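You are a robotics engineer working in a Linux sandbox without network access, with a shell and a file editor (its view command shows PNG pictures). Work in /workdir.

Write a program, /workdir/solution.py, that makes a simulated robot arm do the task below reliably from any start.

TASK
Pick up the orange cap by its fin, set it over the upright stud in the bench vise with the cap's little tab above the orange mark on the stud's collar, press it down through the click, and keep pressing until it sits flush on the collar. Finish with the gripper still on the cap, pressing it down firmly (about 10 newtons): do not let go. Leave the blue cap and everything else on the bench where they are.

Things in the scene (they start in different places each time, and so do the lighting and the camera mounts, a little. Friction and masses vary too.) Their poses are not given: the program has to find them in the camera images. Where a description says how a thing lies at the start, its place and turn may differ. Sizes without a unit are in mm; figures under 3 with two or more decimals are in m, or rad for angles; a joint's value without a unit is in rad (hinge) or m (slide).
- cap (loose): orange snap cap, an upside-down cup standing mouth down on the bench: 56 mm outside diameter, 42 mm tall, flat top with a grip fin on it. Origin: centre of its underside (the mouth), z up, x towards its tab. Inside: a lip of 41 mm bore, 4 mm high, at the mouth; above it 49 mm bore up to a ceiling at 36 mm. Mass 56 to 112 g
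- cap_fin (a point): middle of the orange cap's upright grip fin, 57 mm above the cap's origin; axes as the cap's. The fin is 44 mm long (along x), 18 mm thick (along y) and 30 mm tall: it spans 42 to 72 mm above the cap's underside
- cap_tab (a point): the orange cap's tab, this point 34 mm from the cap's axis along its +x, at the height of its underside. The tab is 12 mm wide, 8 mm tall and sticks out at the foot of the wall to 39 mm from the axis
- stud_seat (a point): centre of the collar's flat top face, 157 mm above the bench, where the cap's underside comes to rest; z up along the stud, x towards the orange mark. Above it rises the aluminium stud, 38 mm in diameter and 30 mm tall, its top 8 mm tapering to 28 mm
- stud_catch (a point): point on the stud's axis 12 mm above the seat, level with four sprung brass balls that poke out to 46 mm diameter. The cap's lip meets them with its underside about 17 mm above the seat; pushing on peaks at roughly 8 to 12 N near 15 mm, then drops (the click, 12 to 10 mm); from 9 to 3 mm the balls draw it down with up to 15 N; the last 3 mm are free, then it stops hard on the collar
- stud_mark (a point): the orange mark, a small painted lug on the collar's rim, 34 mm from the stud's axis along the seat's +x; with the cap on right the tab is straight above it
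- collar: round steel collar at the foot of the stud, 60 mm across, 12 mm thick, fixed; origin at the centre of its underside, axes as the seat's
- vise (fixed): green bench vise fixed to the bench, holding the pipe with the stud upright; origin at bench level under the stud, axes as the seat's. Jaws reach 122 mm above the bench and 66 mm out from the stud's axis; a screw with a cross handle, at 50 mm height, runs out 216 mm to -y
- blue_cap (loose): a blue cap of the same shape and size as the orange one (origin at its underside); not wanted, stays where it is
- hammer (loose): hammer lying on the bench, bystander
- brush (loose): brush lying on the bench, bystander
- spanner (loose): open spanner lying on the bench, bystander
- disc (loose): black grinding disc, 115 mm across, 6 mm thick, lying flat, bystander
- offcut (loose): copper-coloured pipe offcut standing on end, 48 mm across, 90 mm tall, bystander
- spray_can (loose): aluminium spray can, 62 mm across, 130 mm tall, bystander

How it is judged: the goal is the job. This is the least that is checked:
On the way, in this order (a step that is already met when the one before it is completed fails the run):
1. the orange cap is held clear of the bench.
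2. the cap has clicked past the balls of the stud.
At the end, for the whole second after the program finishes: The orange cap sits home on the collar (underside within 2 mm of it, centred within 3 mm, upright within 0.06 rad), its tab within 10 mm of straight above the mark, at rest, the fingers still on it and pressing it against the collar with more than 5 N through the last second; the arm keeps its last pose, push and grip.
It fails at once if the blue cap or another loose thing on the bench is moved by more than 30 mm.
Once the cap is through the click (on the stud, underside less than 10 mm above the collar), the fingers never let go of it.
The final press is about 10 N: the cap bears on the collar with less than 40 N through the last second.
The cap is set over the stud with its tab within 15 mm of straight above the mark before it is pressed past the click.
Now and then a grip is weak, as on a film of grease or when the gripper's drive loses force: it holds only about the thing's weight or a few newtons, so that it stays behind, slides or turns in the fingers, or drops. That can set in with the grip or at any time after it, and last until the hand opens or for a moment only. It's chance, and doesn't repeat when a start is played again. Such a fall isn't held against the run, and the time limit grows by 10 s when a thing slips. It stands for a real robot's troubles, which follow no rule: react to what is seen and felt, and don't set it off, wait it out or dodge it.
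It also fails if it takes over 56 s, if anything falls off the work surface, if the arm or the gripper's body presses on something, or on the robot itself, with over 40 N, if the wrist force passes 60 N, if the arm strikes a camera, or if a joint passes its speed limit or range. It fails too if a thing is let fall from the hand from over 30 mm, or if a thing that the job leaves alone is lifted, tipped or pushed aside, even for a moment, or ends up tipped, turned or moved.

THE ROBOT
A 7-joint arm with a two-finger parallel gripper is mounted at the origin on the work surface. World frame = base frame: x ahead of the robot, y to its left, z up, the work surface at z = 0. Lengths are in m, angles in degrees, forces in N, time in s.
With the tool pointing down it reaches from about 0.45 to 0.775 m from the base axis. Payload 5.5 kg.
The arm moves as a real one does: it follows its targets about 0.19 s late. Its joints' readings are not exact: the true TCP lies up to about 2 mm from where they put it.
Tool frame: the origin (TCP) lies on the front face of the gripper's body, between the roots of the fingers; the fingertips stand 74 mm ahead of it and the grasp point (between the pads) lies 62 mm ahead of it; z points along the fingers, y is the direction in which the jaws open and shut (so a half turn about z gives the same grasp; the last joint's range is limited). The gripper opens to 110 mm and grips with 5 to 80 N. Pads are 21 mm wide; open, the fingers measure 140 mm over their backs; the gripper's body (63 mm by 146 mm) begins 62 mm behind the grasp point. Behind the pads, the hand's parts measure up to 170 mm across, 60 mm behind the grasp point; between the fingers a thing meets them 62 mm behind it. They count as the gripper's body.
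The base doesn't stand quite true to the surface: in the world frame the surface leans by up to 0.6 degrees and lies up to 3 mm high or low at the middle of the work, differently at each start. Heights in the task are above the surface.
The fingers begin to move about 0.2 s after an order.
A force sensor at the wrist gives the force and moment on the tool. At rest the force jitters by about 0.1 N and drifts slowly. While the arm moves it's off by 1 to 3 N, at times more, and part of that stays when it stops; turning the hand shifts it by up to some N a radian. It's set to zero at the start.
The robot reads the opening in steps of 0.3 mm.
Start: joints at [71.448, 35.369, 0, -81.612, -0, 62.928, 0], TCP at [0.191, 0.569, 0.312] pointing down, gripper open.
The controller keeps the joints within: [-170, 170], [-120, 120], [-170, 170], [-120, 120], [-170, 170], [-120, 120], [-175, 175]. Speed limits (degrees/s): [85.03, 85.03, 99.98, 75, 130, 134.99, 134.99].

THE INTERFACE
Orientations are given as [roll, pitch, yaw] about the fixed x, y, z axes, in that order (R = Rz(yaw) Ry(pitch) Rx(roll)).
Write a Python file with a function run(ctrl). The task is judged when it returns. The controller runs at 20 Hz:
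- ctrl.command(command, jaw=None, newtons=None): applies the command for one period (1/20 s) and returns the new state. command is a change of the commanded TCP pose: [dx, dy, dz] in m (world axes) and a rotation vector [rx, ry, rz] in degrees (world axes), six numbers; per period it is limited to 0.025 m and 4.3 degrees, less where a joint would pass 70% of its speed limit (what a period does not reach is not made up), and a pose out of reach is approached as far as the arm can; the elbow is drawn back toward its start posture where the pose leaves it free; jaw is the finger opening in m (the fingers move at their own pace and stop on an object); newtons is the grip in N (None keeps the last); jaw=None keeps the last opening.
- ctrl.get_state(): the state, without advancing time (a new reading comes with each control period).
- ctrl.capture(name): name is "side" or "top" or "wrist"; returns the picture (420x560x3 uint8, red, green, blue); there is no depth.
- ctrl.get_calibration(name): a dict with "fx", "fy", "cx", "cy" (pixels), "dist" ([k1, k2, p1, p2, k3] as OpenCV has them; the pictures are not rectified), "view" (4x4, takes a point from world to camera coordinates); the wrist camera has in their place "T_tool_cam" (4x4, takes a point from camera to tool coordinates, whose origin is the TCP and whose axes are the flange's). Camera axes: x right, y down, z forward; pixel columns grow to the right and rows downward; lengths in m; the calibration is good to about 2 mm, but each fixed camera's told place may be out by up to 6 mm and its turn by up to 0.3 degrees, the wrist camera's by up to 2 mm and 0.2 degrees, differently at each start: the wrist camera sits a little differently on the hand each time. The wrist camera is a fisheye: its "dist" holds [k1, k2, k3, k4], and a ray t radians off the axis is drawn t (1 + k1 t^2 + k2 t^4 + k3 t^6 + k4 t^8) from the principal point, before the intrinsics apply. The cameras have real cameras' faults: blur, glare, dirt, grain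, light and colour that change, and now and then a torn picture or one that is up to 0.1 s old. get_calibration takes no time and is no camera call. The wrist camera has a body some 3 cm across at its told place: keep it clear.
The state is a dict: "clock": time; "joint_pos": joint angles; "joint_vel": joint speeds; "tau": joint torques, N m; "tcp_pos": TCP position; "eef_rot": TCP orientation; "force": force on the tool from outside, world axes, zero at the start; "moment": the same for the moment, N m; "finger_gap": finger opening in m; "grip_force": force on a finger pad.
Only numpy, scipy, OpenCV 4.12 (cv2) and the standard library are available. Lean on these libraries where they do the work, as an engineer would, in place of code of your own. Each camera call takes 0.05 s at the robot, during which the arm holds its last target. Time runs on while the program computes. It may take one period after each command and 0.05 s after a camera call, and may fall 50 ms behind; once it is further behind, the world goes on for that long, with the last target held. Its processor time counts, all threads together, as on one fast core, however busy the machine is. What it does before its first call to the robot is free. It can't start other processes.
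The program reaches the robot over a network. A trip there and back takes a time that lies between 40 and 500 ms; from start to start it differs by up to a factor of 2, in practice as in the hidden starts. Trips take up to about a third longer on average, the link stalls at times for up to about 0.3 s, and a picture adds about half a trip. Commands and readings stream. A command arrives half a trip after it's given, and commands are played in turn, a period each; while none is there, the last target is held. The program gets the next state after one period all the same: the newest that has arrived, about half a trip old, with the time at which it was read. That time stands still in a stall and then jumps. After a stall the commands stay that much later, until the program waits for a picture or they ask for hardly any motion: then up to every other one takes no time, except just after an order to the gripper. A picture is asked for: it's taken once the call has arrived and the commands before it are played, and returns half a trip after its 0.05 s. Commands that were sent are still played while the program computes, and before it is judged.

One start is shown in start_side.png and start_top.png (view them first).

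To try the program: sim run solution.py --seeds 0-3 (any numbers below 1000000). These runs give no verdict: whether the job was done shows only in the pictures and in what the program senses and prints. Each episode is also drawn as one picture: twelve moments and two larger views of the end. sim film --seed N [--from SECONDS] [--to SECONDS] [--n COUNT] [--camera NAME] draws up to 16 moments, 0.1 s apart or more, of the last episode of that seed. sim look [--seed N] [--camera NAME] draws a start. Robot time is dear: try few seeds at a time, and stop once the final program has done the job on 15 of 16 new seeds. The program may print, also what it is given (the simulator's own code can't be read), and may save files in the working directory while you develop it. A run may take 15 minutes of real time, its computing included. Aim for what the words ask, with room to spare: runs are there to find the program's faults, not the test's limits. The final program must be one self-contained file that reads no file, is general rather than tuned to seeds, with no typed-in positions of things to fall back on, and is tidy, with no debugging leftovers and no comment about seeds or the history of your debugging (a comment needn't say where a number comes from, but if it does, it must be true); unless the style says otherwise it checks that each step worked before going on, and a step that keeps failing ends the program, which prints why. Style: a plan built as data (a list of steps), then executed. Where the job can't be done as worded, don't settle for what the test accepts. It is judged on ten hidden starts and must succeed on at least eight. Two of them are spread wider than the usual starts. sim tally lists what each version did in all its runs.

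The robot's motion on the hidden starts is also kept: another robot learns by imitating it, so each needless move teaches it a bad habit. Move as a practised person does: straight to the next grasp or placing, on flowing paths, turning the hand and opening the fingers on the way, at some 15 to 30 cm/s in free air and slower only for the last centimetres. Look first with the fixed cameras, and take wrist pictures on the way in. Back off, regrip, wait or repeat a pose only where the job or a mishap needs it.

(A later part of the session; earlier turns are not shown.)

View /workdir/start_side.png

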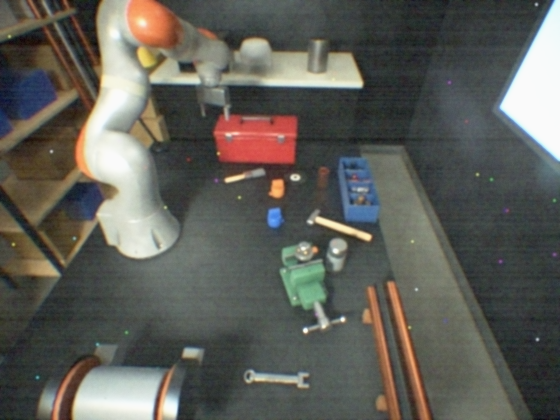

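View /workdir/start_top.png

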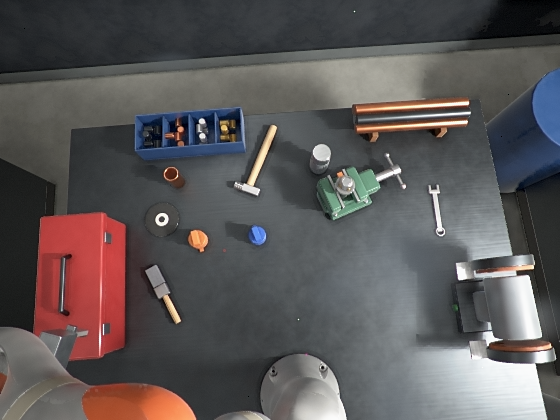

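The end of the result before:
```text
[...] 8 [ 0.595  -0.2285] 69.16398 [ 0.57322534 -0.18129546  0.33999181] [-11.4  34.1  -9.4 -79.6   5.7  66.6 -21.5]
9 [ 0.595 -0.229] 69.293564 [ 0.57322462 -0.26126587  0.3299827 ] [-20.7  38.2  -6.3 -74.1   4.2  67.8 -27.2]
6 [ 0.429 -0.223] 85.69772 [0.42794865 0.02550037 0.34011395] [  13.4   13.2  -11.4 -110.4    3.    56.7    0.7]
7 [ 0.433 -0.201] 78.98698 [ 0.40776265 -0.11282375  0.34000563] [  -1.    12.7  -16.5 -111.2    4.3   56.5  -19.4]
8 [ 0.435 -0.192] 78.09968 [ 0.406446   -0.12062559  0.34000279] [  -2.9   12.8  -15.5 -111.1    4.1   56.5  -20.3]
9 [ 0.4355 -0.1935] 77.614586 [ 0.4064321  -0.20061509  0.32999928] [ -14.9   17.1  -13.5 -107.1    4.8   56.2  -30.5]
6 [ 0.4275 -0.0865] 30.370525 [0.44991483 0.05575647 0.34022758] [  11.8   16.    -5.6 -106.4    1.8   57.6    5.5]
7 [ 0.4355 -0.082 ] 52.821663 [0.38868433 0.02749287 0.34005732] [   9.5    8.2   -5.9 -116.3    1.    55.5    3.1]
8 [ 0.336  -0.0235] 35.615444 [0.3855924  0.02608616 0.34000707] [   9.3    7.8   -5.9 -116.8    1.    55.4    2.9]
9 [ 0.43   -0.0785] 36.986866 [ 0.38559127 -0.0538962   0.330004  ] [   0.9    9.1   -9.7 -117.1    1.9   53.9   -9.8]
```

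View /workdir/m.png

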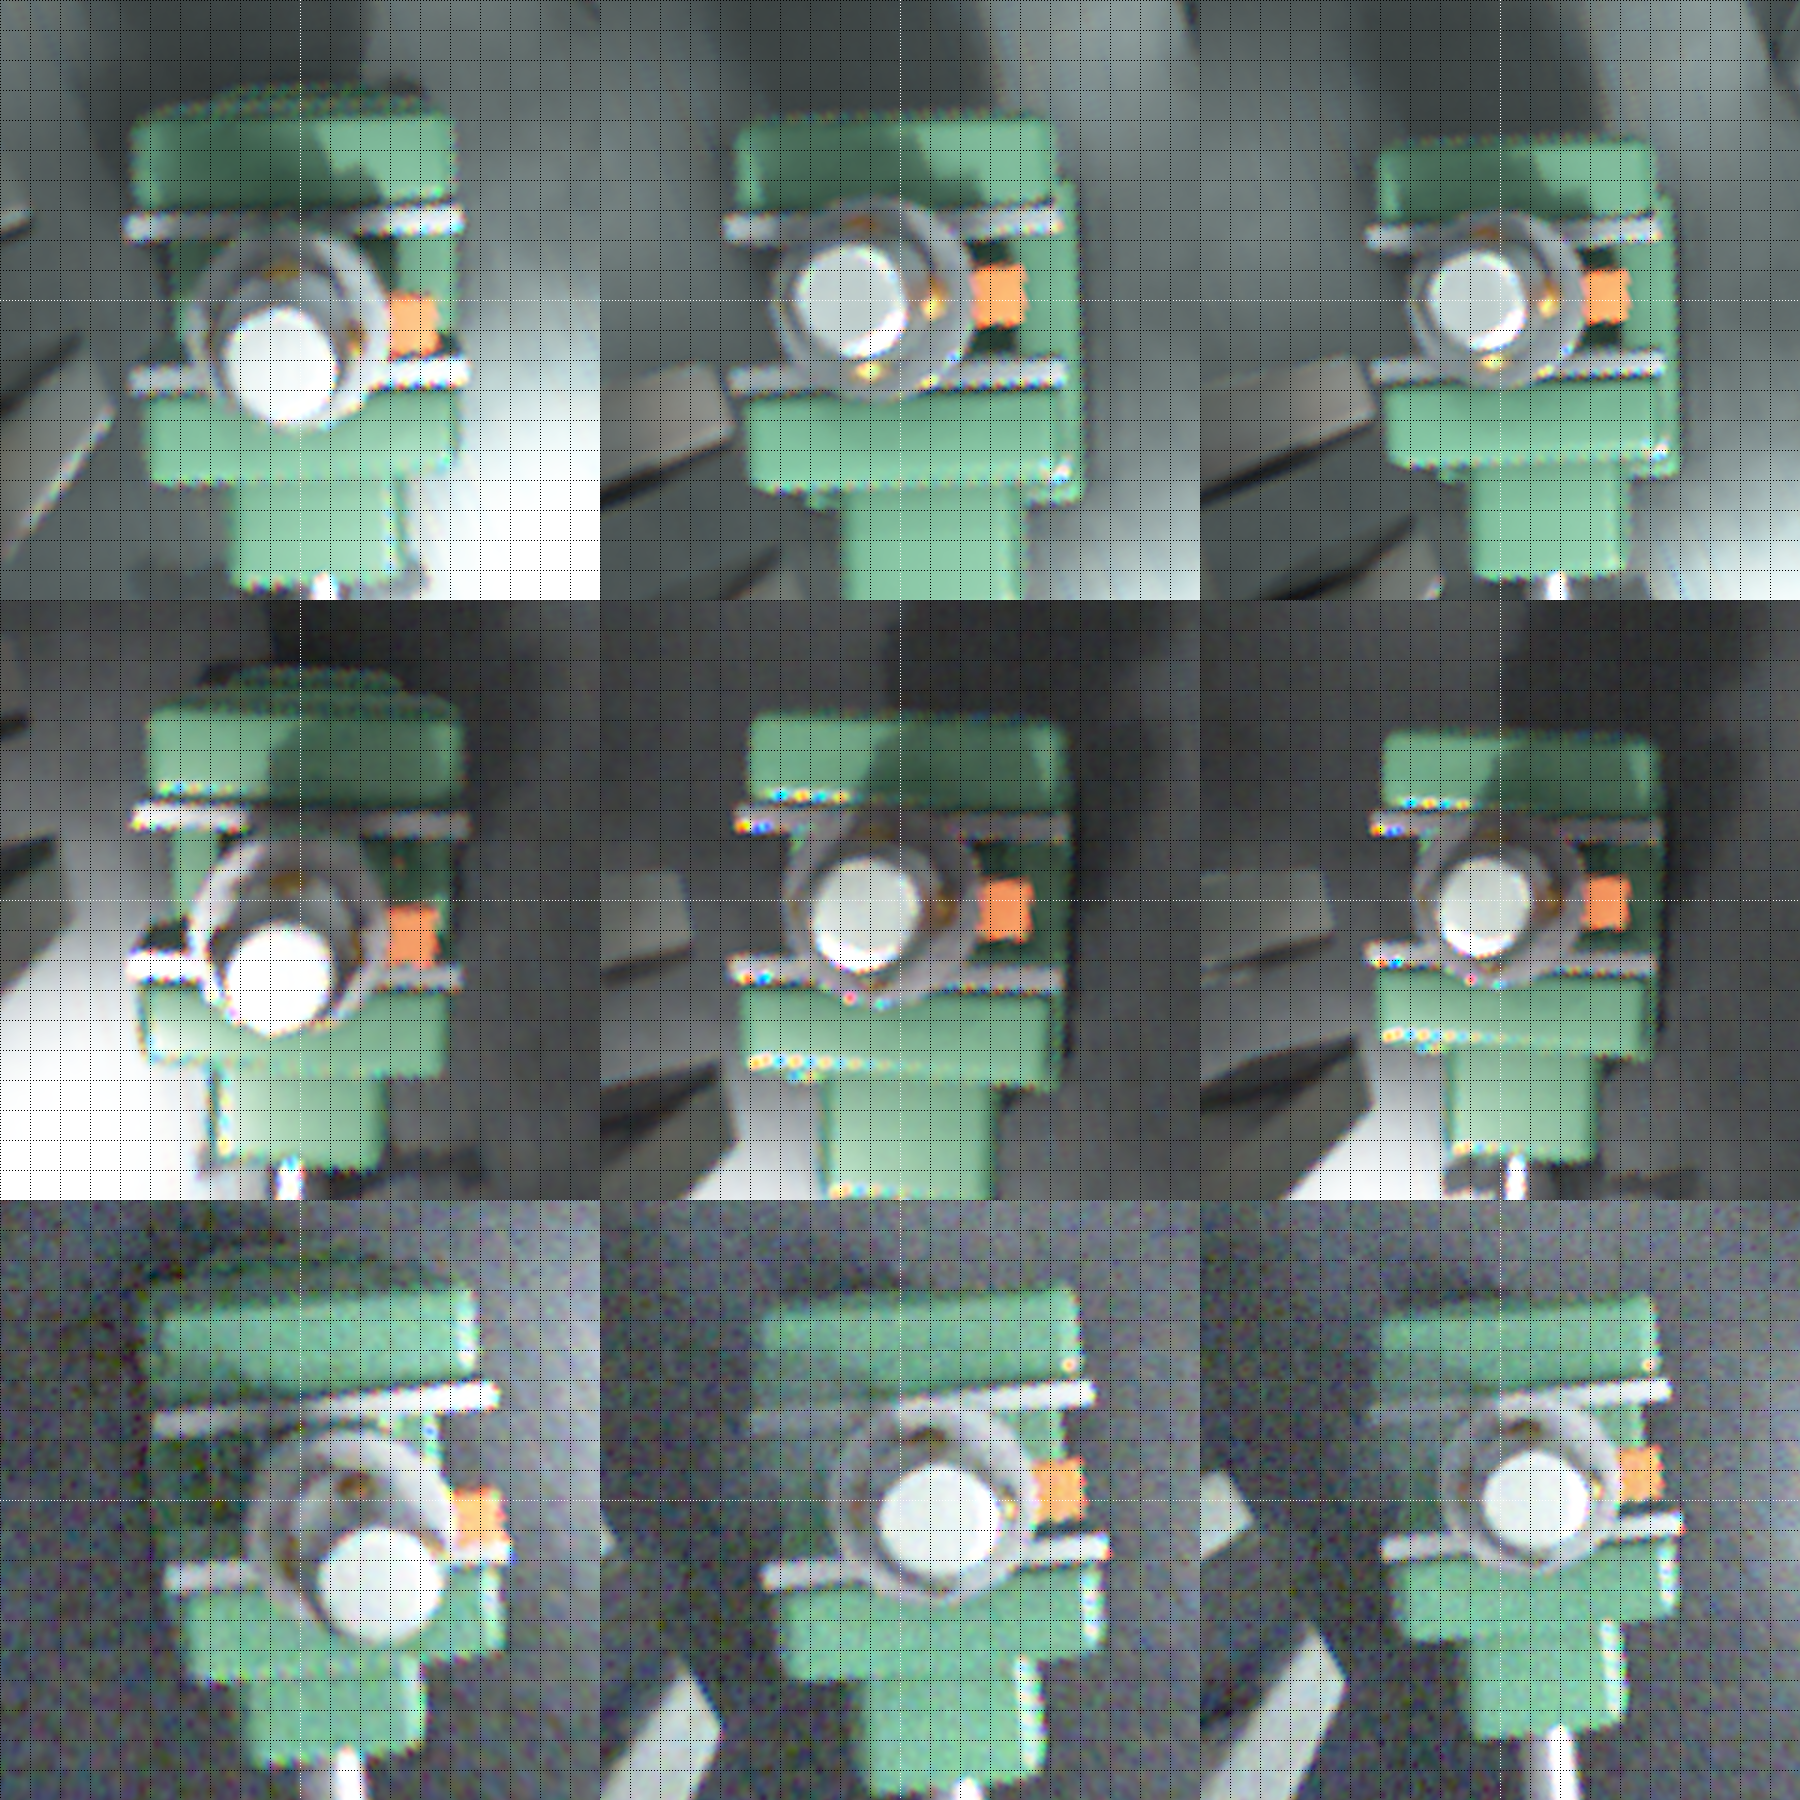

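```bash
cd /workdir; cat > p1_vision.py <<'E'
"""Snap the orange cap onto the stud in the vise and keep pressing it on the collar.

The job is the list PLAN at the end of this file. Each step checks its own result; a step
that fails names the step to go back to. Lengths are in m, angles in degrees, forces in N.
"""
from collections import Counter, deque, namedtuple

import cv2
import numpy as np
from scipy.interpolate import BSpline
from scipy.optimize import least_squares
from scipy.spatial.transform import Rotation

cv2.setNumThreads(1)

MM = 0.001
UP = np.array([0.0, 0.0, 1.0])

# The parts.
CAP_RADIUS, CAP_HEIGHT = 28 * MM, 42 * MM
FIN_THICKNESS, FIN_MIDDLE, FIN_TOP = 18 * MM, 57 * MM, 72 * MM
SEAT_HEIGHT, STUD_HEIGHT, JAW_HEIGHT = 157 * MM, 30 * MM, 122 * MM

Pose = namedtuple("Pose", "pos yaw")


def wrap(angle):
    return (angle + 180.0) % 360.0 - 180.0


def turn(yaw):
    return Rotation.from_euler("z", yaw, degrees=True).as_matrix()


def bearing(point):
    return np.degrees(np.arctan2(point[..., 1], point[..., 0]))


def at_height(point, z):
    return np.array([point[0], point[1], z])


# ---------------------------------------------------------------------------- seeing

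Photo = namedtuple("Photo", "image calibration camera_to_world")


class PlanView:
    """A square of a photo, redrawn to scale as it falls on the level plane through `centre`."""

    def __init__(self, photo, centre, half_width, pixel):
        cal, pose = photo.calibration, photo.camera_to_world
        self.eye, self.pixel, self.z = pose[:3, 3], pixel, centre[2]
        self.corner = np.asarray(centre[:2]) - half_width
        size = (int(2 * half_width / pixel),) * 2
        focal = (self.eye[2] - self.z) / pixel
        u, v = (self.eye[:2] - self.corner) / pixel
        lens = np.array([[cal["fx"], 0, cal["cx"]], [0, cal["fy"], cal["cy"]], [0, 0, 1]])
        plan = np.array([[focal, 0, u], [0, -focal, v], [0, 0, 1]])
        look_down = np.diag([1.0, -1.0, -1.0]) @ pose[:3, :3]
        model = cv2.fisheye if "T_tool_cam" in cal else cv2
        maps = model.initUndistortRectifyMap(lens, np.asarray(cal["dist"], float), look_down, plan,
                                             size, cv2.CV_32FC1)
        self.native = (self.eye[2] - self.z) / cal["fx"]
        image = cv2.remap(photo.image, *maps, cv2.INTER_LINEAR).astype(np.float32)
        image = cv2.GaussianBlur(image, (0, 0), 0.6 * self.native / pixel)
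        grey = np.median(photo.image[100:320:4, 140:420:4].reshape(-1, 3), axis=0) + 20.0
        self.red, self.green, self.blue = cv2.split(image * (grey.mean() / grey).astype(np.float32))

    def to_pixels(self, points):
        scale = (self.eye[2] - self.z) / (self.eye[2] - points[..., 2:])
        return (self.eye[:2] + (points[..., :2] - self.eye[:2]) * scale - self.corner) / self.pixel

    def to_world(self, pixels, z):
        scale = (self.eye[2] - z) / (self.eye[2] - self.z)
        offset = self.corner + np.asarray(pixels) * self.pixel - self.eye[:2]
        return at_height(self.eye[:2] + offset * scale, z)

    def orange(self):
        return self.red - self.blue

    def channels(self):
        """Brightness, greenness and orangeness, scaled so that a clear edge is a step of about 1."""
        light = (self.red + self.green + self.blue) / 3 + 30
        return {"bright": 3 * np.log(light),
                "green": 7 * (self.green - np.maximum(self.red, self.blue)).clip(0) / light,
                "orange": 2.5 * (self.red - np.maximum(self.green, self.blue)).clip(0) / light * 2}


def circle(radius, z, count):
    angles = np.linspace(0, 2 * np.pi, count, endpoint=False)
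    return np.c_[radius * np.cos(angles), radius * np.sin(angles), np.full(count, z)]


def box(xs, ys, zs):
    return np.array([(x, y, z) for x in xs for y in ys for z in zs]) * MM


CAP_SOLIDS = (np.vstack([circle(CAP_RADIUS, 0, 28), circle(CAP_RADIUS, CAP_HEIGHT, 28)]),
              box((-22, 22), (-9, 9), (42, 72)),
              box((26, 39), (-6, 6), (0, 8)))


def outside_cap(view, pixels, pos, rot):
    """How far (m) each pixel lies outside the outline of a cap at this pose; negative inside."""
    distances = []
    for solid in CAP_SOLIDS:
        hull = cv2.convexHull(view.to_pixels(solid @ rot.T + pos).astype(np.float32))[:, 0].astype(float)
        sides = np.roll(hull, -1, axis=0) - hull
        normals = np.c_[sides[:, 1], -sides[:, 0]] / (np.hypot(*sides.T)[:, None] + 1e-9)
        distances.append((pixels @ normals.T - (hull * normals).sum(1)).max(1))
    return np.min(distances, axis=0) * view.pixel


def orange_outline(view, near):
    """Pixels along the edge of the orange patch nearest to a point, or None if there is none."""
    orange = view.orange()
    ground = np.percentile(orange[::3, ::3], 30)
    peak = np.percentile(orange[::3, ::3], 96)
    if peak - ground < 30:
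        return None
    mask = (orange > ground + 0.42 * (peak - ground)).astype(np.uint8)
    patches = [c for c in cv2.findContours(mask, cv2.RETR_EXTERNAL, cv2.CHAIN_APPROX_NONE)[0]
               if cv2.contourArea(c) * view.pixel ** 2 > (30 * MM) ** 2]
    if not patches:
        return None
    spot = tuple(map(float, view.to_pixels(near)))
    patch = max(patches, key=lambda c: cv2.pointPolygonTest(c, spot, True))[:, 0]
    return patch[::max(1, len(patch) // 110)].astype(float)


def fit_standing_cap(photo, near):
    """Pose of a cap standing near a point, and its outline's misfit in camera pixels."""
    middle = near + UP * CAP_HEIGHT / 2
    view = PlanView(photo, middle, 75 * MM, 0.7 * MM)
    outline = orange_outline(view, middle)
    if outline is None:
        return None, np.inf

    def misfit(p):
        x, y, yaw, bloom = p
        pos = np.array([x * MM, y * MM, near[2]])
        gaps = (outside_cap(view, outline, pos, turn(yaw)) - bloom * MM) / view.native
        return np.append(gaps, 2 * bloom * MM / view.native)

    def refine(start, rounds):
        return least_squares(misfit, start, loss="soft_l1", f_scale=0.7, x_scale=(1, 1, 3, 1),
                             diff_step=None, max_nfev=rounds, ftol=1e-2)

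    moments = cv2.moments(outline.astype(np.float32))
    centroid = np.array([moments["m10"], moments["m01"]]) / moments["m00"]
    x, y, _ = view.to_world(centroid, near[2] + 0.6 * CAP_HEIGHT) / MM
    yaws = np.arange(0.0, 360.0, 12.0)
    costs = np.array([np.abs(misfit((x, y, yaw, 0))).mean() for yaw in yaws])
    dips = np.flatnonzero((costs <= np.roll(costs, 1)) & (costs <= np.roll(costs, -1)))
    best = min((refine((x, y, yaws[i], 0), 8) for i in dips[np.argsort(costs[dips])[:3]]),
               key=lambda fit: fit.cost)
    x, y, yaw, _ = best.x
    return Pose(np.array([x * MM, y * MM, near[2]]), wrap(yaw)), np.sqrt(np.mean(best.fun ** 2))


def bench_view(photo, z):
    return PlanView(photo, (0.5, 0.0, z), 0.55, 4 * MM)


def orange_spots(photo, count=3):
    """Places on the bench that look most like a cap-sized orange disc."""
    view = bench_view(photo, CAP_HEIGHT / 2)
    radius = np.hypot(*np.mgrid[-14:15, -14:15]) * view.pixel
    disc, ring = radius < 0.9 * CAP_RADIUS, (radius > 1.5 * CAP_RADIUS) & (radius < 2 * CAP_RADIUS)
    orange = np.minimum(view.orange(), 5 * (view.green - view.blue)).clip(0)
    score = cv2.filter2D(orange, -1, (disc / disc.sum() - 2 * ring / ring.sum()).astype(np.float32))
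    for _ in range(count):
        _, peak, _, pixel = cv2.minMaxLoc(score)
        if peak < 25:
            return
        yield at_height(view.to_world(pixel, view.z), 0.0)
        cv2.circle(score, pixel, 15, 0, -1)


def rim(radius, z, count):
    return circle(radius * MM, z, count), circle(1.0, 0.0, count)


def edge(start, end, z, outward, count):
    points = np.c_[np.linspace(start, end, count) * MM, np.full(count, z)]
    return points, np.tile((*outward, 0.0), (count, 1))


def vise_edges():
    """Edges in the seat's frame: (channel, weight, points, direction in which the channel falls)."""
    jaw, mark = JAW_HEIGHT - SEAT_HEIGHT, -2 * MM
    edges = [("bright", 1.5, *rim(14, STUD_HEIGHT, 24)),
             ("green", -0.5, *rim(30, -4 * MM, 16)),
             ("orange", 1.0, *edge((43, -4), (43, 4), mark, (1, 0), 3)),
             ("orange", 1.0, *edge((30, -4), (30, 4), mark, (-1, 0), 3))]
    for side in (-1, 1):
        edges += [("orange", 1.0, *edge((33, 8 * side), (40, 8 * side), mark, (0, side), 3)),
                  ("green", 0.5, *edge((-45, 61 * side), (45, 61 * side), jaw, (0, side), 6))]
        for end in (-1, 1):
            edges += [("green", 0.7, *edge((32 * end, 30 * side), (50 * end, 30 * side), jaw, (0, -side), 3)),
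                      ("bright", 0.5, *edge((36 * end, 29 * side), (52 * end, 29 * side), jaw, (0, side), 3)),
                      ("bright", 0.5, *edge((36 * end, 21 * side), (52 * end, 21 * side), jaw, (0, -side), 3)),
                      ("green", 0.5, *edge((52 * end, 36 * side), (52 * end, 56 * side), jaw, (end, 0), 3))]
    return {name: (np.concatenate([np.full(len(e[2]), e[1]) for e in edges if e[0] == name]),
                   np.vstack([e[2] for e in edges if e[0] == name]),
                   np.vstack([e[3] for e in edges if e[0] == name]))
            for name in ("bright", "green", "orange")}


VISE_EDGES = vise_edges()


def fit_seat(photo, guess, stages):
    """Pose of the seat and its match (0 to 1), by ever finer grid searches around a guess.

    A stage is (reach, step, yaw reach, yaw step) in mm and degrees.
    """
    view = PlanView(photo, guess.pos, (stages[0][0] + 95) * MM, 1 * MM)
    channels = view.channels()
    total = sum(np.abs(weights).sum() for weights, _, _ in VISE_EDGES.values())
    for reach, step, yaw_reach, yaw_step in stages:
        line = np.arange(-reach, reach + step / 2, step) * MM
        shifts = np.stack(np.meshgrid(line, line), -1).reshape(-1, 2).astype(np.float32)
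        yaws = guess.yaw + np.arange(-yaw_reach, yaw_reach + yaw_step / 2, yaw_step)
        straddle = max(1.2 * view.native, step * MM)
        scores = np.zeros((len(yaws), len(shifts)))
        for row, rot in zip(scores, turn(yaws[:, None])):
            for name, (weights, points, falls) in VISE_EDGES.items():
                probes = np.vstack([points - straddle * falls, points + straddle * falls]) @ rot.T + guess.pos
                pixels = view.to_pixels(probes)
                gain = (view.to_pixels(probes + (1, 0, 0)) - pixels)[:, 0].astype(np.float32)
                us, vs = (pixels[:, i].astype(np.float32) + shifts[:, i:i + 1] * gain for i in (0, 1))
                inner, outer = np.hsplit(cv2.remap(channels[name], us, vs, cv2.INTER_LINEAR), 2)
                rise = inner - outer
                row += (rise / (1 + np.abs(rise))) @ weights.astype(np.float32)
        i, j = np.unravel_index(scores.argmax(), scores.shape)
        guess = Pose(guess.pos + (*shifts[j], 0.0), wrap(yaws[i]))
    return guess, scores.max() / total


def find_seat(photo):
    view = bench_view(photo, 0.8 * JAW_HEIGHT)
    green = (view.green - np.maximum(view.red, view.blue)).clip(0)
    spot = cv2.minMaxLoc(cv2.GaussianBlur(np.sqrt(green), (0, 0), 45 * MM / view.pixel))[3]
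    guess = Pose(at_height(view.to_world(spot, view.z), SEAT_HEIGHT), 0.0)
    return fit_seat(photo, guess, ((55, 5, 180, 10), (6, 1.5, 9, 3), (1.5, 0.5, 3, 1)))


def refine_seat(photo, guess):
    return fit_seat(photo, guess, ((16, 2, 6, 3), (2, 0.5, 3, 1), (0.5, 0.25, 1, 0.5)))
E
cat > tv.py <<'E'
import pickle,glob,time
from p1_vision import *
np.set_printoptions(precision=4,suppress=True,linewidth=150)
def wp(im,cal,s):
    T=np.eye(4);T[:3,:3]=Rotation.from_euler('xyz',s['eef_rot'],degrees=True).as_matrix();T[:3,3]=s['tcp_pos']; return Photo(im,cal,T@cal['T_tool_cam'])
for f in sorted(glob.glob('d/e_*')):
    L=pickle.load(open(f,'rb')); w=[p for p in L['pics'] if p[0]=='wrist']
    ph=Photo(L['pics'][0][1],L['cal']['top'],np.linalg.inv(L['cal']['top']['view']))
    t=time.time(); sp=list(orange_spots(ph)); print('spots',time.time()-t)
    for s in sp:
        t=time.time(); print(s,fit_standing_cap(ph,s),time.time()-t)
    t=time.time(); seat,m=find_seat(ph); print('seat',seat,m,time.time()-t)
    for i in range(6):
        t=time.time(); print(i,fit_standing_cap(wp(w[i][1],L['cal']['wrist'],w[i][3]),sp[0]),time.time()-t)
    for i in range(7,10):
        t=time.time(); print(i,refine_seat(wp(w[i][1],L['cal']['wrist'],w[i][3]),seat),time.time()-t)
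E
OMP_NUM_THREADS=1 python3 tv.py
```

```text
spots 0.013804912567138672
[0.418 0.27  0.   ] (Pose(pos=array([0.4154, 0.2681, 0.    ]), yaw=np.float64(12.024257196847657)), np.float64(0.2741214976881932)) 0.03309440612792969
[0.762 0.334 0.   ] (Pose(pos=array([0.7565, 0.331 , 0.    ]), yaw=np.float64(-144.84461818196166)), np.float64(0.9658391774027191)) 0.020682573318481445
[0.886 0.174 0.   ] (Pose(pos=array([0.883 , 0.1742, 0.    ]), yaw=np.float64(-145.43158218421314)), np.float64(2.868531944324558)) 0.030635833740234375
seat Pose(pos=array([ 0.593 , -0.2285,  0.157 ]), yaw=np.float64(-20.0)) 0.36402259746827687 0.03916573524475098
0 (Pose(pos=array([0.4206, 0.2521, 0.    ]), yaw=np.float64(9.829308831715025)), np.float64(0.5063416759333759)) 0.026532411575317383
1 (Pose(pos=array([0.4165, 0.2633, 0.    ]), yaw=np.float64(11.861361914207976)), np.float64(0.45860049765419003)) 0.023673057556152344
2 (Pose(pos=array([0.4135, 0.2673, 0.    ]), yaw=np.float64(11.962841222310175)), np.float64(0.5404614478631243)) 0.026666641235351562
3 (Pose(pos=array([0.4155, 0.2681, 0.    ]), yaw=np.float64(12.732068625174918)), np.float64(0.580729628211037)) 0.026894807815551758
4 (Pose(pos=array([0.4156, 0.2674, 0.    ]), yaw=np.float64(16.291114196079775)), np.float64(0.8108618291348745)) 0.024006366729736328
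5 (Pose(pos=array([0.4119, 0.267 , 0.    ]), yaw=np.float64(12.27247476692503)), np.float64(0.782278133928597)) 0.025117158889770508
7 (Pose(pos=array([ 0.5983, -0.2387,  0.157 ]), yaw=np.float64(-21.0)), np.float64(0.3676138420450202)) 0.0076313018798828125
8 (Pose(pos=array([ 0.5945, -0.2282,  0.157 ]), yaw=np.float64(-20.5)), np.float64(0.4059737624086406)) 0.00724029541015625
9 (Pose(pos=array([ 0.5948, -0.2287,  0.157 ]), yaw=np.float64(-20.0)), np.float64(0.40742182623746703)) 0.007151603698730469
spots 0.007850885391235352
[0.458 0.258 0.   ] (Pose(pos=array([0.4575, 0.2583, 0.    ]), yaw=np.float64(0.0)), np.float64(0.28463608839291277)) 0.023997068405151367
[-0.01   0.366  0.   ] (Pose(pos=array([0.0071, 0.3981, 0.    ]), yaw=np.float64(-121.12070770940869)), np.float64(3.767974492300522)) 0.021724462509155273
[0.882 0.174 0.   ] (Pose(pos=array([0.8812, 0.1763, 0.    ]), yaw=np.float64(-143.9414854034667)), np.float64(2.5881638098970003)) 0.022854328155517578
seat Pose(pos=array([ 0.431 , -0.1885,  0.157 ]), yaw=np.float64(-15.0)) 0.3279443658315218 0.04415178298950195
0 (Pose(pos=array([0.4694, 0.2349, 0.    ]), yaw=np.float64(0.0)), np.float64(1.093868427686766)) 0.026969432830810547
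1 (Pose(pos=array([0.4633, 0.2503, 0.    ]), yaw=np.float64(0.0)), np.float64(0.867455434889129)) 0.021482467651367188
2 (Pose(pos=array([0.4592, 0.2555, 0.    ]), yaw=np.float64(0.0)), np.float64(1.003901330273598)) 0.027355670928955078
3 (Pose(pos=array([0.4619, 0.2563, 0.    ]), yaw=np.float64(0.0)), np.float64(0.9456588407625723)) 0.023059368133544922
4 (Pose(pos=array([0.46  , 0.2551, 0.    ]), yaw=np.float64(0.0)), np.float64(1.3498829964786985)) 0.02458953857421875
5 (Pose(pos=array([0.4587, 0.2554, 0.    ]), yaw=np.float64(0.0013073229180236012)), np.float64(1.225406305308796)) 0.023244619369506836
7 (Pose(pos=array([ 0.4335, -0.2008,  0.157 ]), yaw=np.float64(-15.0)), np.float64(0.417028735665714)) 0.00803518295288086
8 (Pose(pos=array([ 0.435 , -0.1918,  0.157 ]), yaw=np.float64(-15.0)), np.float64(0.4358404847831208)) 0.008209228515625
9 (Pose(pos=array([ 0.4352, -0.1933,  0.157 ]), yaw=np.float64(-15.5)), np.float64(0.45722972213952245)) 0.007816076278686523
spots 0.006243228912353516
[0.55  0.102 0.   ] (Pose(pos=array([0.5524, 0.1019, 0.    ]), yaw=np.float64(-36.47009897814212)), np.float64(0.5284494445321383)) 0.026569366455078125
[0.718 0.374 0.   ] (Pose(pos=array([0.712, 0.37 , 0.   ]), yaw=np.float64(-132.83986364095028)), np.float64(0.9564578613282023)) 0.022591829299926758
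[0.886 0.178 0.   ] (Pose(pos=array([0.8834, 0.1756, 0.    ]), yaw=np.float64(135.73983941887093)), np.float64(3.058922898140911)) 0.02233600616455078
seat Pose(pos=array([ 0.4385, -0.0775,  0.157 ]), yaw=np.float64(155.0)) 0.301205130184398 0.03519582748413086
0 (Pose(pos=array([0.5655, 0.0698, 0.    ]), yaw=np.float64(-21.128622606402587)), np.float64(1.0504472501176747)) 0.02726912498474121
1 (Pose(pos=array([0.5578, 0.0918, 0.    ]), yaw=np.float64(-29.016896599333506)), np.float64(0.4942211442766568)) 0.026586294174194336
2 (Pose(pos=array([0.5532, 0.099 , 0.    ]), yaw=np.float64(-28.024618273045633)), np.float64(0.5577910762106165)) 0.026074647903442383
3 (Pose(pos=array([0.5563, 0.0996, 0.    ]), yaw=np.float64(-28.091263752454495)), np.float64(0.7037536140138722)) 0.02666306495666504
4 (Pose(pos=array([0.5552, 0.0994, 0.    ]), yaw=np.float64(-29.513373427674082)), np.float64(0.6491265869048384)) 0.022623538970947266
5 (Pose(pos=array([0.5525, 0.0987, 0.    ]), yaw=np.float64(-28.0168396649575)), np.float64(0.797866973860549)) 0.019902706146240234
7 (Pose(pos=array([ 0.4382, -0.082 ,  0.157 ]), yaw=np.float64(155.0)), np.float64(0.2609300520692476)) 0.007138490676879883
8 (Pose(pos=array([ 0.443, -0.08 ,  0.157]), yaw=np.float64(156.0)), np.float64(0.2893681711268641)) 0.006765842437744141
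9 (Pose(pos=array([ 0.4415, -0.0792,  0.157 ]), yaw=np.float64(156.5)), np.float64(0.2955585502391487)) 0.00703740119934082
```

```bash
cd /workdir; python3 - <<'E'
s=open('p1_vision.py').read()
s=s.replace('''        hull = cv2.convexHull(view.to_pixels(solid @ rot.T + pos).astype(np.float32))[:, 0].astype(float)
''','''        corners = view.to_pixels(solid @ rot.T + pos)
        hull = corners[cv2.convexHull(corners.astype(np.float32), returnPoints=False)[:, 0]]
''')
s=s.replace('''"orange": 2.5 * (self.red - np.maximum(self.green, self.blue)).clip(0) / light * 2}''','''"orange": 5 * self.orange().clip(0) / light}''')
s=s.replace("diff_step=None, ","")
s=s.replace('''             ("orange", 1.0, *edge((43, -4), (43, 4), mark, (1, 0), 3)),
             ("orange", 1.0, *edge((30, -4), (30, 4), mark, (-1, 0), 3))]''','''             ("orange", 1.5, *edge((43, -4), (43, 4), mark, (1, 0), 3)),
             ("orange", 1.5, *edge((30, -4), (30, 4), mark, (-1, 0), 3))]''').replace('[("orange", 1.0, *edge((33','[("orange", 1.5, *edge((33')
open('p1_vision.py','w').write(s)
E
for s in $(seq 12 50); do sim look --seed $s --camera top >/dev/null; done; ls pics | wc -l
cat > tl.py <<'E'
import pickle,glob,time,sys
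from p1_vision import *
cal=pickle.load(open(glob.glob('d/p_*')[0],'rb'))['top'][1]
def ov(ph,seat,px=.5):
    v=PlanView(ph,seat.pos,.1,px*MM); im=np.dstack([v.blue,v.green,v.red]).clip(0,255).astype('u1')
    for n,c in (('bright',(255,0,0)),('green',(255,0,255)),('orange',(0,0,0))):
        for p in v.to_pixels(VISE_EDGES[n][1]@turn(seat.yaw).T+seat.pos): cv2.circle(im,tuple(p.round().astype(int)),1,c,-1)
    return im
def oc(ph,pos,rot,px=.5,half=.05):
    v=PlanView(ph,pos+UP*.02,half,px*MM); im=np.dstack([v.blue,v.green,v.red]).clip(0,255).astype('u1')
    for s in CAP_SOLIDS: cv2.polylines(im,[cv2.convexHull((v.to_pixels(s@rot.T+pos)*8).astype('i'))],True,(255,0,0),1,cv2.LINE_AA,3)
    return im
if __name__=='__main__':
  T=[]
  for i in [1]+list(range(3,51)):
    ph=Photo(cv2.imread('pics/look_%d.png'%i)[...,::-1].copy(),cal,np.linalg.inv(cal['view']))
    fs=[fit_standing_cap(ph,s) for s in orange_spots(ph)]
    seat,m=find_seat(ph); print(i,[round(f[1],2) for f in fs],fs[0][0].pos.round(2),seat.pos.round(2),seat.yaw,round(m,2))
    c=fs[0][0]
    T.append(np.hstack([ov(ph,seat,1)[:200,:200],cv2.resize(oc(ph,c.pos,turn(c.yaw)),(140,140))[np.minimum(np.arange(200),139)]]))
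  T+=[T[0]*0]*5
  cv2.imwrite('m.png',np.vstack([np.hstack(T[i:i+6]) for i in range(0,54,6)]))
E
OMP_NUM_THREADS=1 python3 tv.py | grep -v '^\['; python3 tl.py
```

View /workdir/m.png

```text
55
spots 0.008275270462036133
seat Pose(pos=array([ 0.593 , -0.2285,  0.157 ]), yaw=np.float64(-20.0)) 0.4024340490163383 0.0345463752746582
0 (Pose(pos=array([0.4205, 0.2519, 0.    ]), yaw=np.float64(11.891481182405016)), np.float64(0.47606656952881427)) 0.021431446075439453
1 (Pose(pos=array([0.4165, 0.2633, 0.    ]), yaw=np.float64(12.228697531053058)), np.float64(0.4553554324005758)) 0.02088475227355957
2 (Pose(pos=array([0.4135, 0.2674, 0.    ]), yaw=np.float64(13.344380980508134)), np.float64(0.5112742741896826)) 0.020483970642089844
3 (Pose(pos=array([0.4155, 0.2679, 0.    ]), yaw=np.float64(13.257103791026907)), np.float64(0.5662483515844383)) 0.02213001251220703
4 (Pose(pos=array([0.4154, 0.2674, 0.    ]), yaw=np.float64(13.864507304818659)), np.float64(0.6978724942885604)) 0.022215843200683594
5 (Pose(pos=array([0.413 , 0.2672, 0.    ]), yaw=np.float64(13.47695842698215)), np.float64(0.5486830157636291)) 0.021405935287475586
7 (Pose(pos=array([ 0.5983, -0.2385,  0.157 ]), yaw=np.float64(-21.0)), np.float64(0.40211931123571876)) 0.006746768951416016
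8 (Pose(pos=array([ 0.5945, -0.2282,  0.157 ]), yaw=np.float64(-20.5)), np.float64(0.44044195595434155)) 0.006530284881591797
9 (Pose(pos=array([ 0.5948, -0.2287,  0.157 ]), yaw=np.float64(-20.0)), np.float64(0.44567366777840306)) 0.006878852844238281
spots 0.0068128108978271484
seat Pose(pos=array([ 0.431, -0.189,  0.157]), yaw=np.float64(-15.0)) 0.3768986059447466 0.03448629379272461
0 (Pose(pos=array([0.4697, 0.2352, 0.    ]), yaw=np.float64(-5.078106450981636)), np.float64(0.9774487353919432)) 0.020331859588623047
1 (Pose(pos=array([0.4632, 0.2507, 0.    ]), yaw=np.float64(-3.8538487248717956)), np.float64(0.7500844291129494)) 0.022389888763427734
2 (Pose(pos=array([0.4592, 0.2558, 0.    ]), yaw=np.float64(-3.803443370250335)), np.float64(0.9323646330022333)) 0.021288156509399414
3 (Pose(pos=array([0.4619, 0.256 , 0.    ]), yaw=np.float64(-2.324713341261628)), np.float64(0.8904406228226002)) 0.021710872650146484
4 (Pose(pos=array([0.4616, 0.256 , 0.    ]), yaw=np.float64(-4.709549381430264)), np.float64(1.093569630244063)) 0.020703792572021484
5 (Pose(pos=array([0.4589, 0.2556, 0.    ]), yaw=np.float64(-3.021249035662919)), np.float64(1.1129944435402974)) 0.023876190185546875
7 (Pose(pos=array([ 0.4335, -0.201 ,  0.157 ]), yaw=np.float64(-15.0)), np.float64(0.4443077465235176)) 0.007061958312988281
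8 (Pose(pos=array([ 0.435 , -0.1918,  0.157 ]), yaw=np.float64(-15.0)), np.float64(0.46257141788127054)) 0.007277250289916992
9 (Pose(pos=array([ 0.4355, -0.1933,  0.157 ]), yaw=np.float64(-15.5)), np.float64(0.48463403168371166)) 0.007323503494262695
spots 0.006041526794433594
seat Pose(pos=array([ 0.44 , -0.078,  0.157]), yaw=np.float64(-25.0)) 0.3502183900041095 0.03387331962585449
0 (Pose(pos=array([0.5656, 0.07  , 0.    ]), yaw=np.float64(-26.164986862414025)), np.float64(1.0260105533771073)) 0.024392127990722656
1 (Pose(pos=array([0.5577, 0.0918, 0.    ]), yaw=np.float64(-28.892385546568846)), np.float64(0.4941910335727942)) 0.021063804626464844
2 (Pose(pos=array([0.5533, 0.0991, 0.    ]), yaw=np.float64(-28.714266788004863)), np.float64(0.5516128747851802)) 0.020194053649902344
3 (Pose(pos=array([0.5562, 0.0997, 0.    ]), yaw=np.float64(-28.912992002446288)), np.float64(0.6923720654520773)) 0.022134780883789062
4 (Pose(pos=array([0.5552, 0.0995, 0.    ]), yaw=np.float64(-29.73061463542473)), np.float64(0.6502825103585099)) 0.016816139221191406
5 (Pose(pos=array([0.5526, 0.0989, 0.    ]), yaw=np.float64(-29.21580468116673)), np.float64(0.7679148081344846)) 0.01770186424255371
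7 (Pose(pos=array([ 0.4385, -0.082 ,  0.157 ]), yaw=np.float64(-24.5)), np.float64(0.3534204676999884)) 0.007230043411254883
8 (Pose(pos=array([ 0.4432, -0.08  ,  0.157 ]), yaw=np.float64(-24.0)), np.float64(0.38743147405527406)) 0.006922483444213867
9 (Pose(pos=array([ 0.442, -0.079,  0.157]), yaw=np.float64(-24.5)), np.float64(0.4067761817220914)) 0.006664752960205078
1 [np.float64(0.28), np.float64(2.48), np.float64(3.36)] [0.52 0.24 0.  ] [ 0.46 -0.27  0.16] -20.0 0.41
3 [np.float64(0.2), np.float64(1.13), np.float64(2.89)] [0.64 0.21 0.  ] [ 0.58 -0.31  0.16] 1.0 0.41
4 [np.float64(0.26), np.float64(2.69), np.float64(1.11)] [0.51 0.1  0.  ] [ 0.49 -0.1   0.16] -31.0 0.45
5 [np.float64(0.24), np.float64(2.61), np.float64(0.46)] [0.45 0.27 0.  ] [ 0.45 -0.19  0.16] -11.0 0.37
6 [np.float64(0.4), np.float64(1.12), np.float64(2.9)] [0.55 0.12 0.  ] [ 0.42 -0.05  0.16] -29.0 0.35
7 [np.float64(0.36), np.float64(2.79), np.float64(1.13)] [0.61 0.31 0.  ] [ 0.54 -0.13  0.16] -24.0 0.41
8 [np.float64(0.36), np.float64(0.96), np.float64(3.86)] [0.68 0.03 0.  ] [ 0.52 -0.04  0.16] 20.0 0.37
9 [np.float64(1.24), np.float64(1.0), np.float64(2.55)] [0.73 0.36 0.  ] [ 0.57 -0.08  0.16] 4.0 0.27
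10 [np.float64(0.28), np.float64(0.98), np.float64(2.9)] [0.45 0.3  0.  ] [ 0.59 -0.21  0.16] -24.0 0.39
11 [np.float64(0.24), np.float64(0.77), np.float64(3.28)] [0.58 0.15 0.  ] [ 0.34 -0.15  0.16] -106.0 0.06
12 [np.float64(0.26), np.float64(1.09), np.float64(2.44)] [0.56 0.34 0.  ] [ 0.53 -0.    0.16] -16.0 0.34
13 [np.float64(0.3), np.float64(2.72), np.float64(3.29)] [0.5 0.2 0. ] [ 0.58 -0.14  0.16] 11.0 0.42
14 [np.float64(0.29), np.float64(2.87), np.float64(1.12)] [0.64 0.15 0.  ] [ 0.61 -0.13  0.16] 17.0 0.37
15 [np.float64(0.22), np.float64(2.6), np.float64(1.12)] [ 0.5  -0.04  0.  ] [ 0.64 -0.13  0.16] -30.0 0.4
16 [np.float64(0.41), np.float64(1.15), np.float64(2.61)] [ 0.56 -0.01  0.  ] [ 0.46 -0.15  0.16] -2.0 0.37
17 [np.float64(0.24), np.float64(2.82), np.float64(0.85)] [0.46 0.34 0.  ] [ 0.58 -0.2   0.16] -16.0 0.36
18 [np.float64(0.36), np.float64(1.15), np.float64(2.65)] [ 0.58 -0.02  0.  ] [ 0.49 -0.13  0.16] -27.0 0.2
19 [np.float64(0.24), np.float64(2.9), np.float64(0.94)] [0.49 0.14 0.  ] [ 0.41 -0.1   0.16] -26.0 0.49
20 [np.float64(0.32), np.float64(2.72), np.float64(0.92)] [ 0.57 -0.    0.  ] [ 0.5  -0.18  0.16] 18.0 0.3
21 [np.float64(0.3), np.float64(1.07), np.float64(2.68)] [0.47 0.21 0.  ] [ 0.61 -0.25  0.16] -16.0 0.36
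22 [np.float64(0.26), np.float64(3.0), np.float64(1.03)] [0.65 0.13 0.  ] [ 0.44 -0.16  0.16] 8.0 0.38
23 [np.float64(0.25), np.float64(1.07), np.float64(2.99)] [0.56 0.35 0.  ] [ 0.62 -0.18  0.16] -26.0 0.42
24 [np.float64(0.31), np.float64(0.98), np.float64(2.81)] [0.61 0.26 0.  ] [ 0.61 -0.12  0.16] -2.0 0.43
25 [np.float64(0.27), np.float64(2.76), np.float64(1.04)] [0.48 0.35 0.  ] [ 0.44 -0.19  0.16] -10.0 0.44
26 [np.float64(0.29), np.float64(3.76), np.float64(2.88)] [0.63 0.05 0.  ] [ 0.59 -0.15  0.16] 8.0 0.44
27 [np.float64(0.3), np.float64(1.0), np.float64(2.77)] [0.61 0.38 0.  ] [ 0.48 -0.28  0.16] -14.0 0.39
28 [np.float64(0.37), np.float64(2.92), np.float64(0.89)] [0.63 0.14 0.  ] [ 0.4  -0.17  0.16] 2.0 0.45
29 [np.float64(0.26), np.float64(2.98), np.float64(1.05)] [0.59 0.25 0.  ] [ 0.54 -0.26  0.16] -22.0 0.38
30 [np.float64(0.28), np.float64(1.07), np.float64(3.28)] [0.49 0.04 0.  ] [ 0.59 -0.19  0.16] 3.0 0.43
31 [np.float64(0.37), np.float64(2.7), np.float64(3.26)] [0.63 0.18 0.  ] [ 0.51 -0.17  0.16] 2.0 0.42
32 [np.float64(0.35), np.float64(3.4), np.float64(2.89)] [0.47 0.24 0.  ] [ 0.49 -0.24  0.16] 24.0 0.13
33 [np.float64(0.23), np.float64(2.89), np.float64(1.1)] [0.64 0.27 0.  ] [ 0.58 -0.12  0.16] -18.0 0.45
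34 [np.float64(0.21), np.float64(2.73), np.float64(0.94)] [0.47 0.07 0.  ] [ 0.53 -0.2   0.16] 25.0 0.4
35 [np.float64(0.19), np.float64(1.08), np.float64(2.77)] [0.49 0.1  0.  ] [ 0.54 -0.16  0.16] 23.0 0.42
36 [np.float64(0.31), np.float64(3.92), np.float64(2.61)] [0.56 0.29 0.  ] [ 0.51 -0.11  0.16] 8.0 0.3
37 [np.float64(0.56), np.float64(0.91), np.float64(2.76)] [0.35 0.21 0.  ] [ 0.66 -0.14  0.16] -4.0 0.12
38 [np.float64(0.27), np.float64(2.6), np.float64(1.04)] [0.53 0.04 0.  ] [ 0.59 -0.31  0.16] 5.0 0.38
39 [np.float64(0.27), np.float64(2.62), np.float64(0.79)] [0.43 0.17 0.  ] [ 0.45 -0.24  0.16] -2.0 0.26
40 [np.float64(0.23), np.float64(2.71), np.float64(0.97)] [0.49 0.06 0.  ] [ 0.55 -0.13  0.16] -29.0 0.43
41 [np.float64(0.3), np.float64(2.86), np.float64(3.99)] [0.6 0.2 0. ] [ 0.7  -0.11  0.16] 80.0 0.16
42 [np.float64(0.26), np.float64(2.72), np.float64(1.08)] [0.41 0.36 0.  ] [ 0.56 -0.21  0.16] 16.0 0.42
43 [np.float64(0.25), np.float64(2.81), np.float64(0.99)] [0.42 0.31 0.  ] [ 0.55 -0.13  0.16] 15.0 0.47
44 [np.float64(0.19), np.float64(2.75), np.float64(0.95)] [0.39 0.32 0.  ] [ 0.61 -0.18  0.16] 24.0 0.27
45 [np.float64(0.53), np.float64(1.25), np.float64(2.58)] [0.51 0.35 0.  ] [ 0.51 -0.11  0.16] -13.0 0.24
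46 [np.float64(0.27), np.float64(1.14), np.float64(2.81)] [0.53 0.39 0.  ] [ 0.57 -0.21  0.16] 5.0 0.47
47 [np.float64(0.26), np.float64(2.93), np.float64(3.75)] [0.47 0.15 0.  ] [ 0.64 -0.16  0.16] -27.0 0.42
48 [np.float64(0.25), np.float64(1.07), np.float64(2.81)] [0.51 0.   0.  ] [ 0.39 -0.18  0.16] 8.0 0.37
49 [np.float64(0.32), np.float64(1.12), np.float64(2.46)] [0.62 0.32 0.  ] [ 0.51 -0.2   0.16] -12.0 0.37
50 [np.float64(0.25), np.float64(1.09), np.float64(3.76)] [0.52 0.39 0.  ] [ 0.55 -0.15  0.16] 24.0 0.45
```

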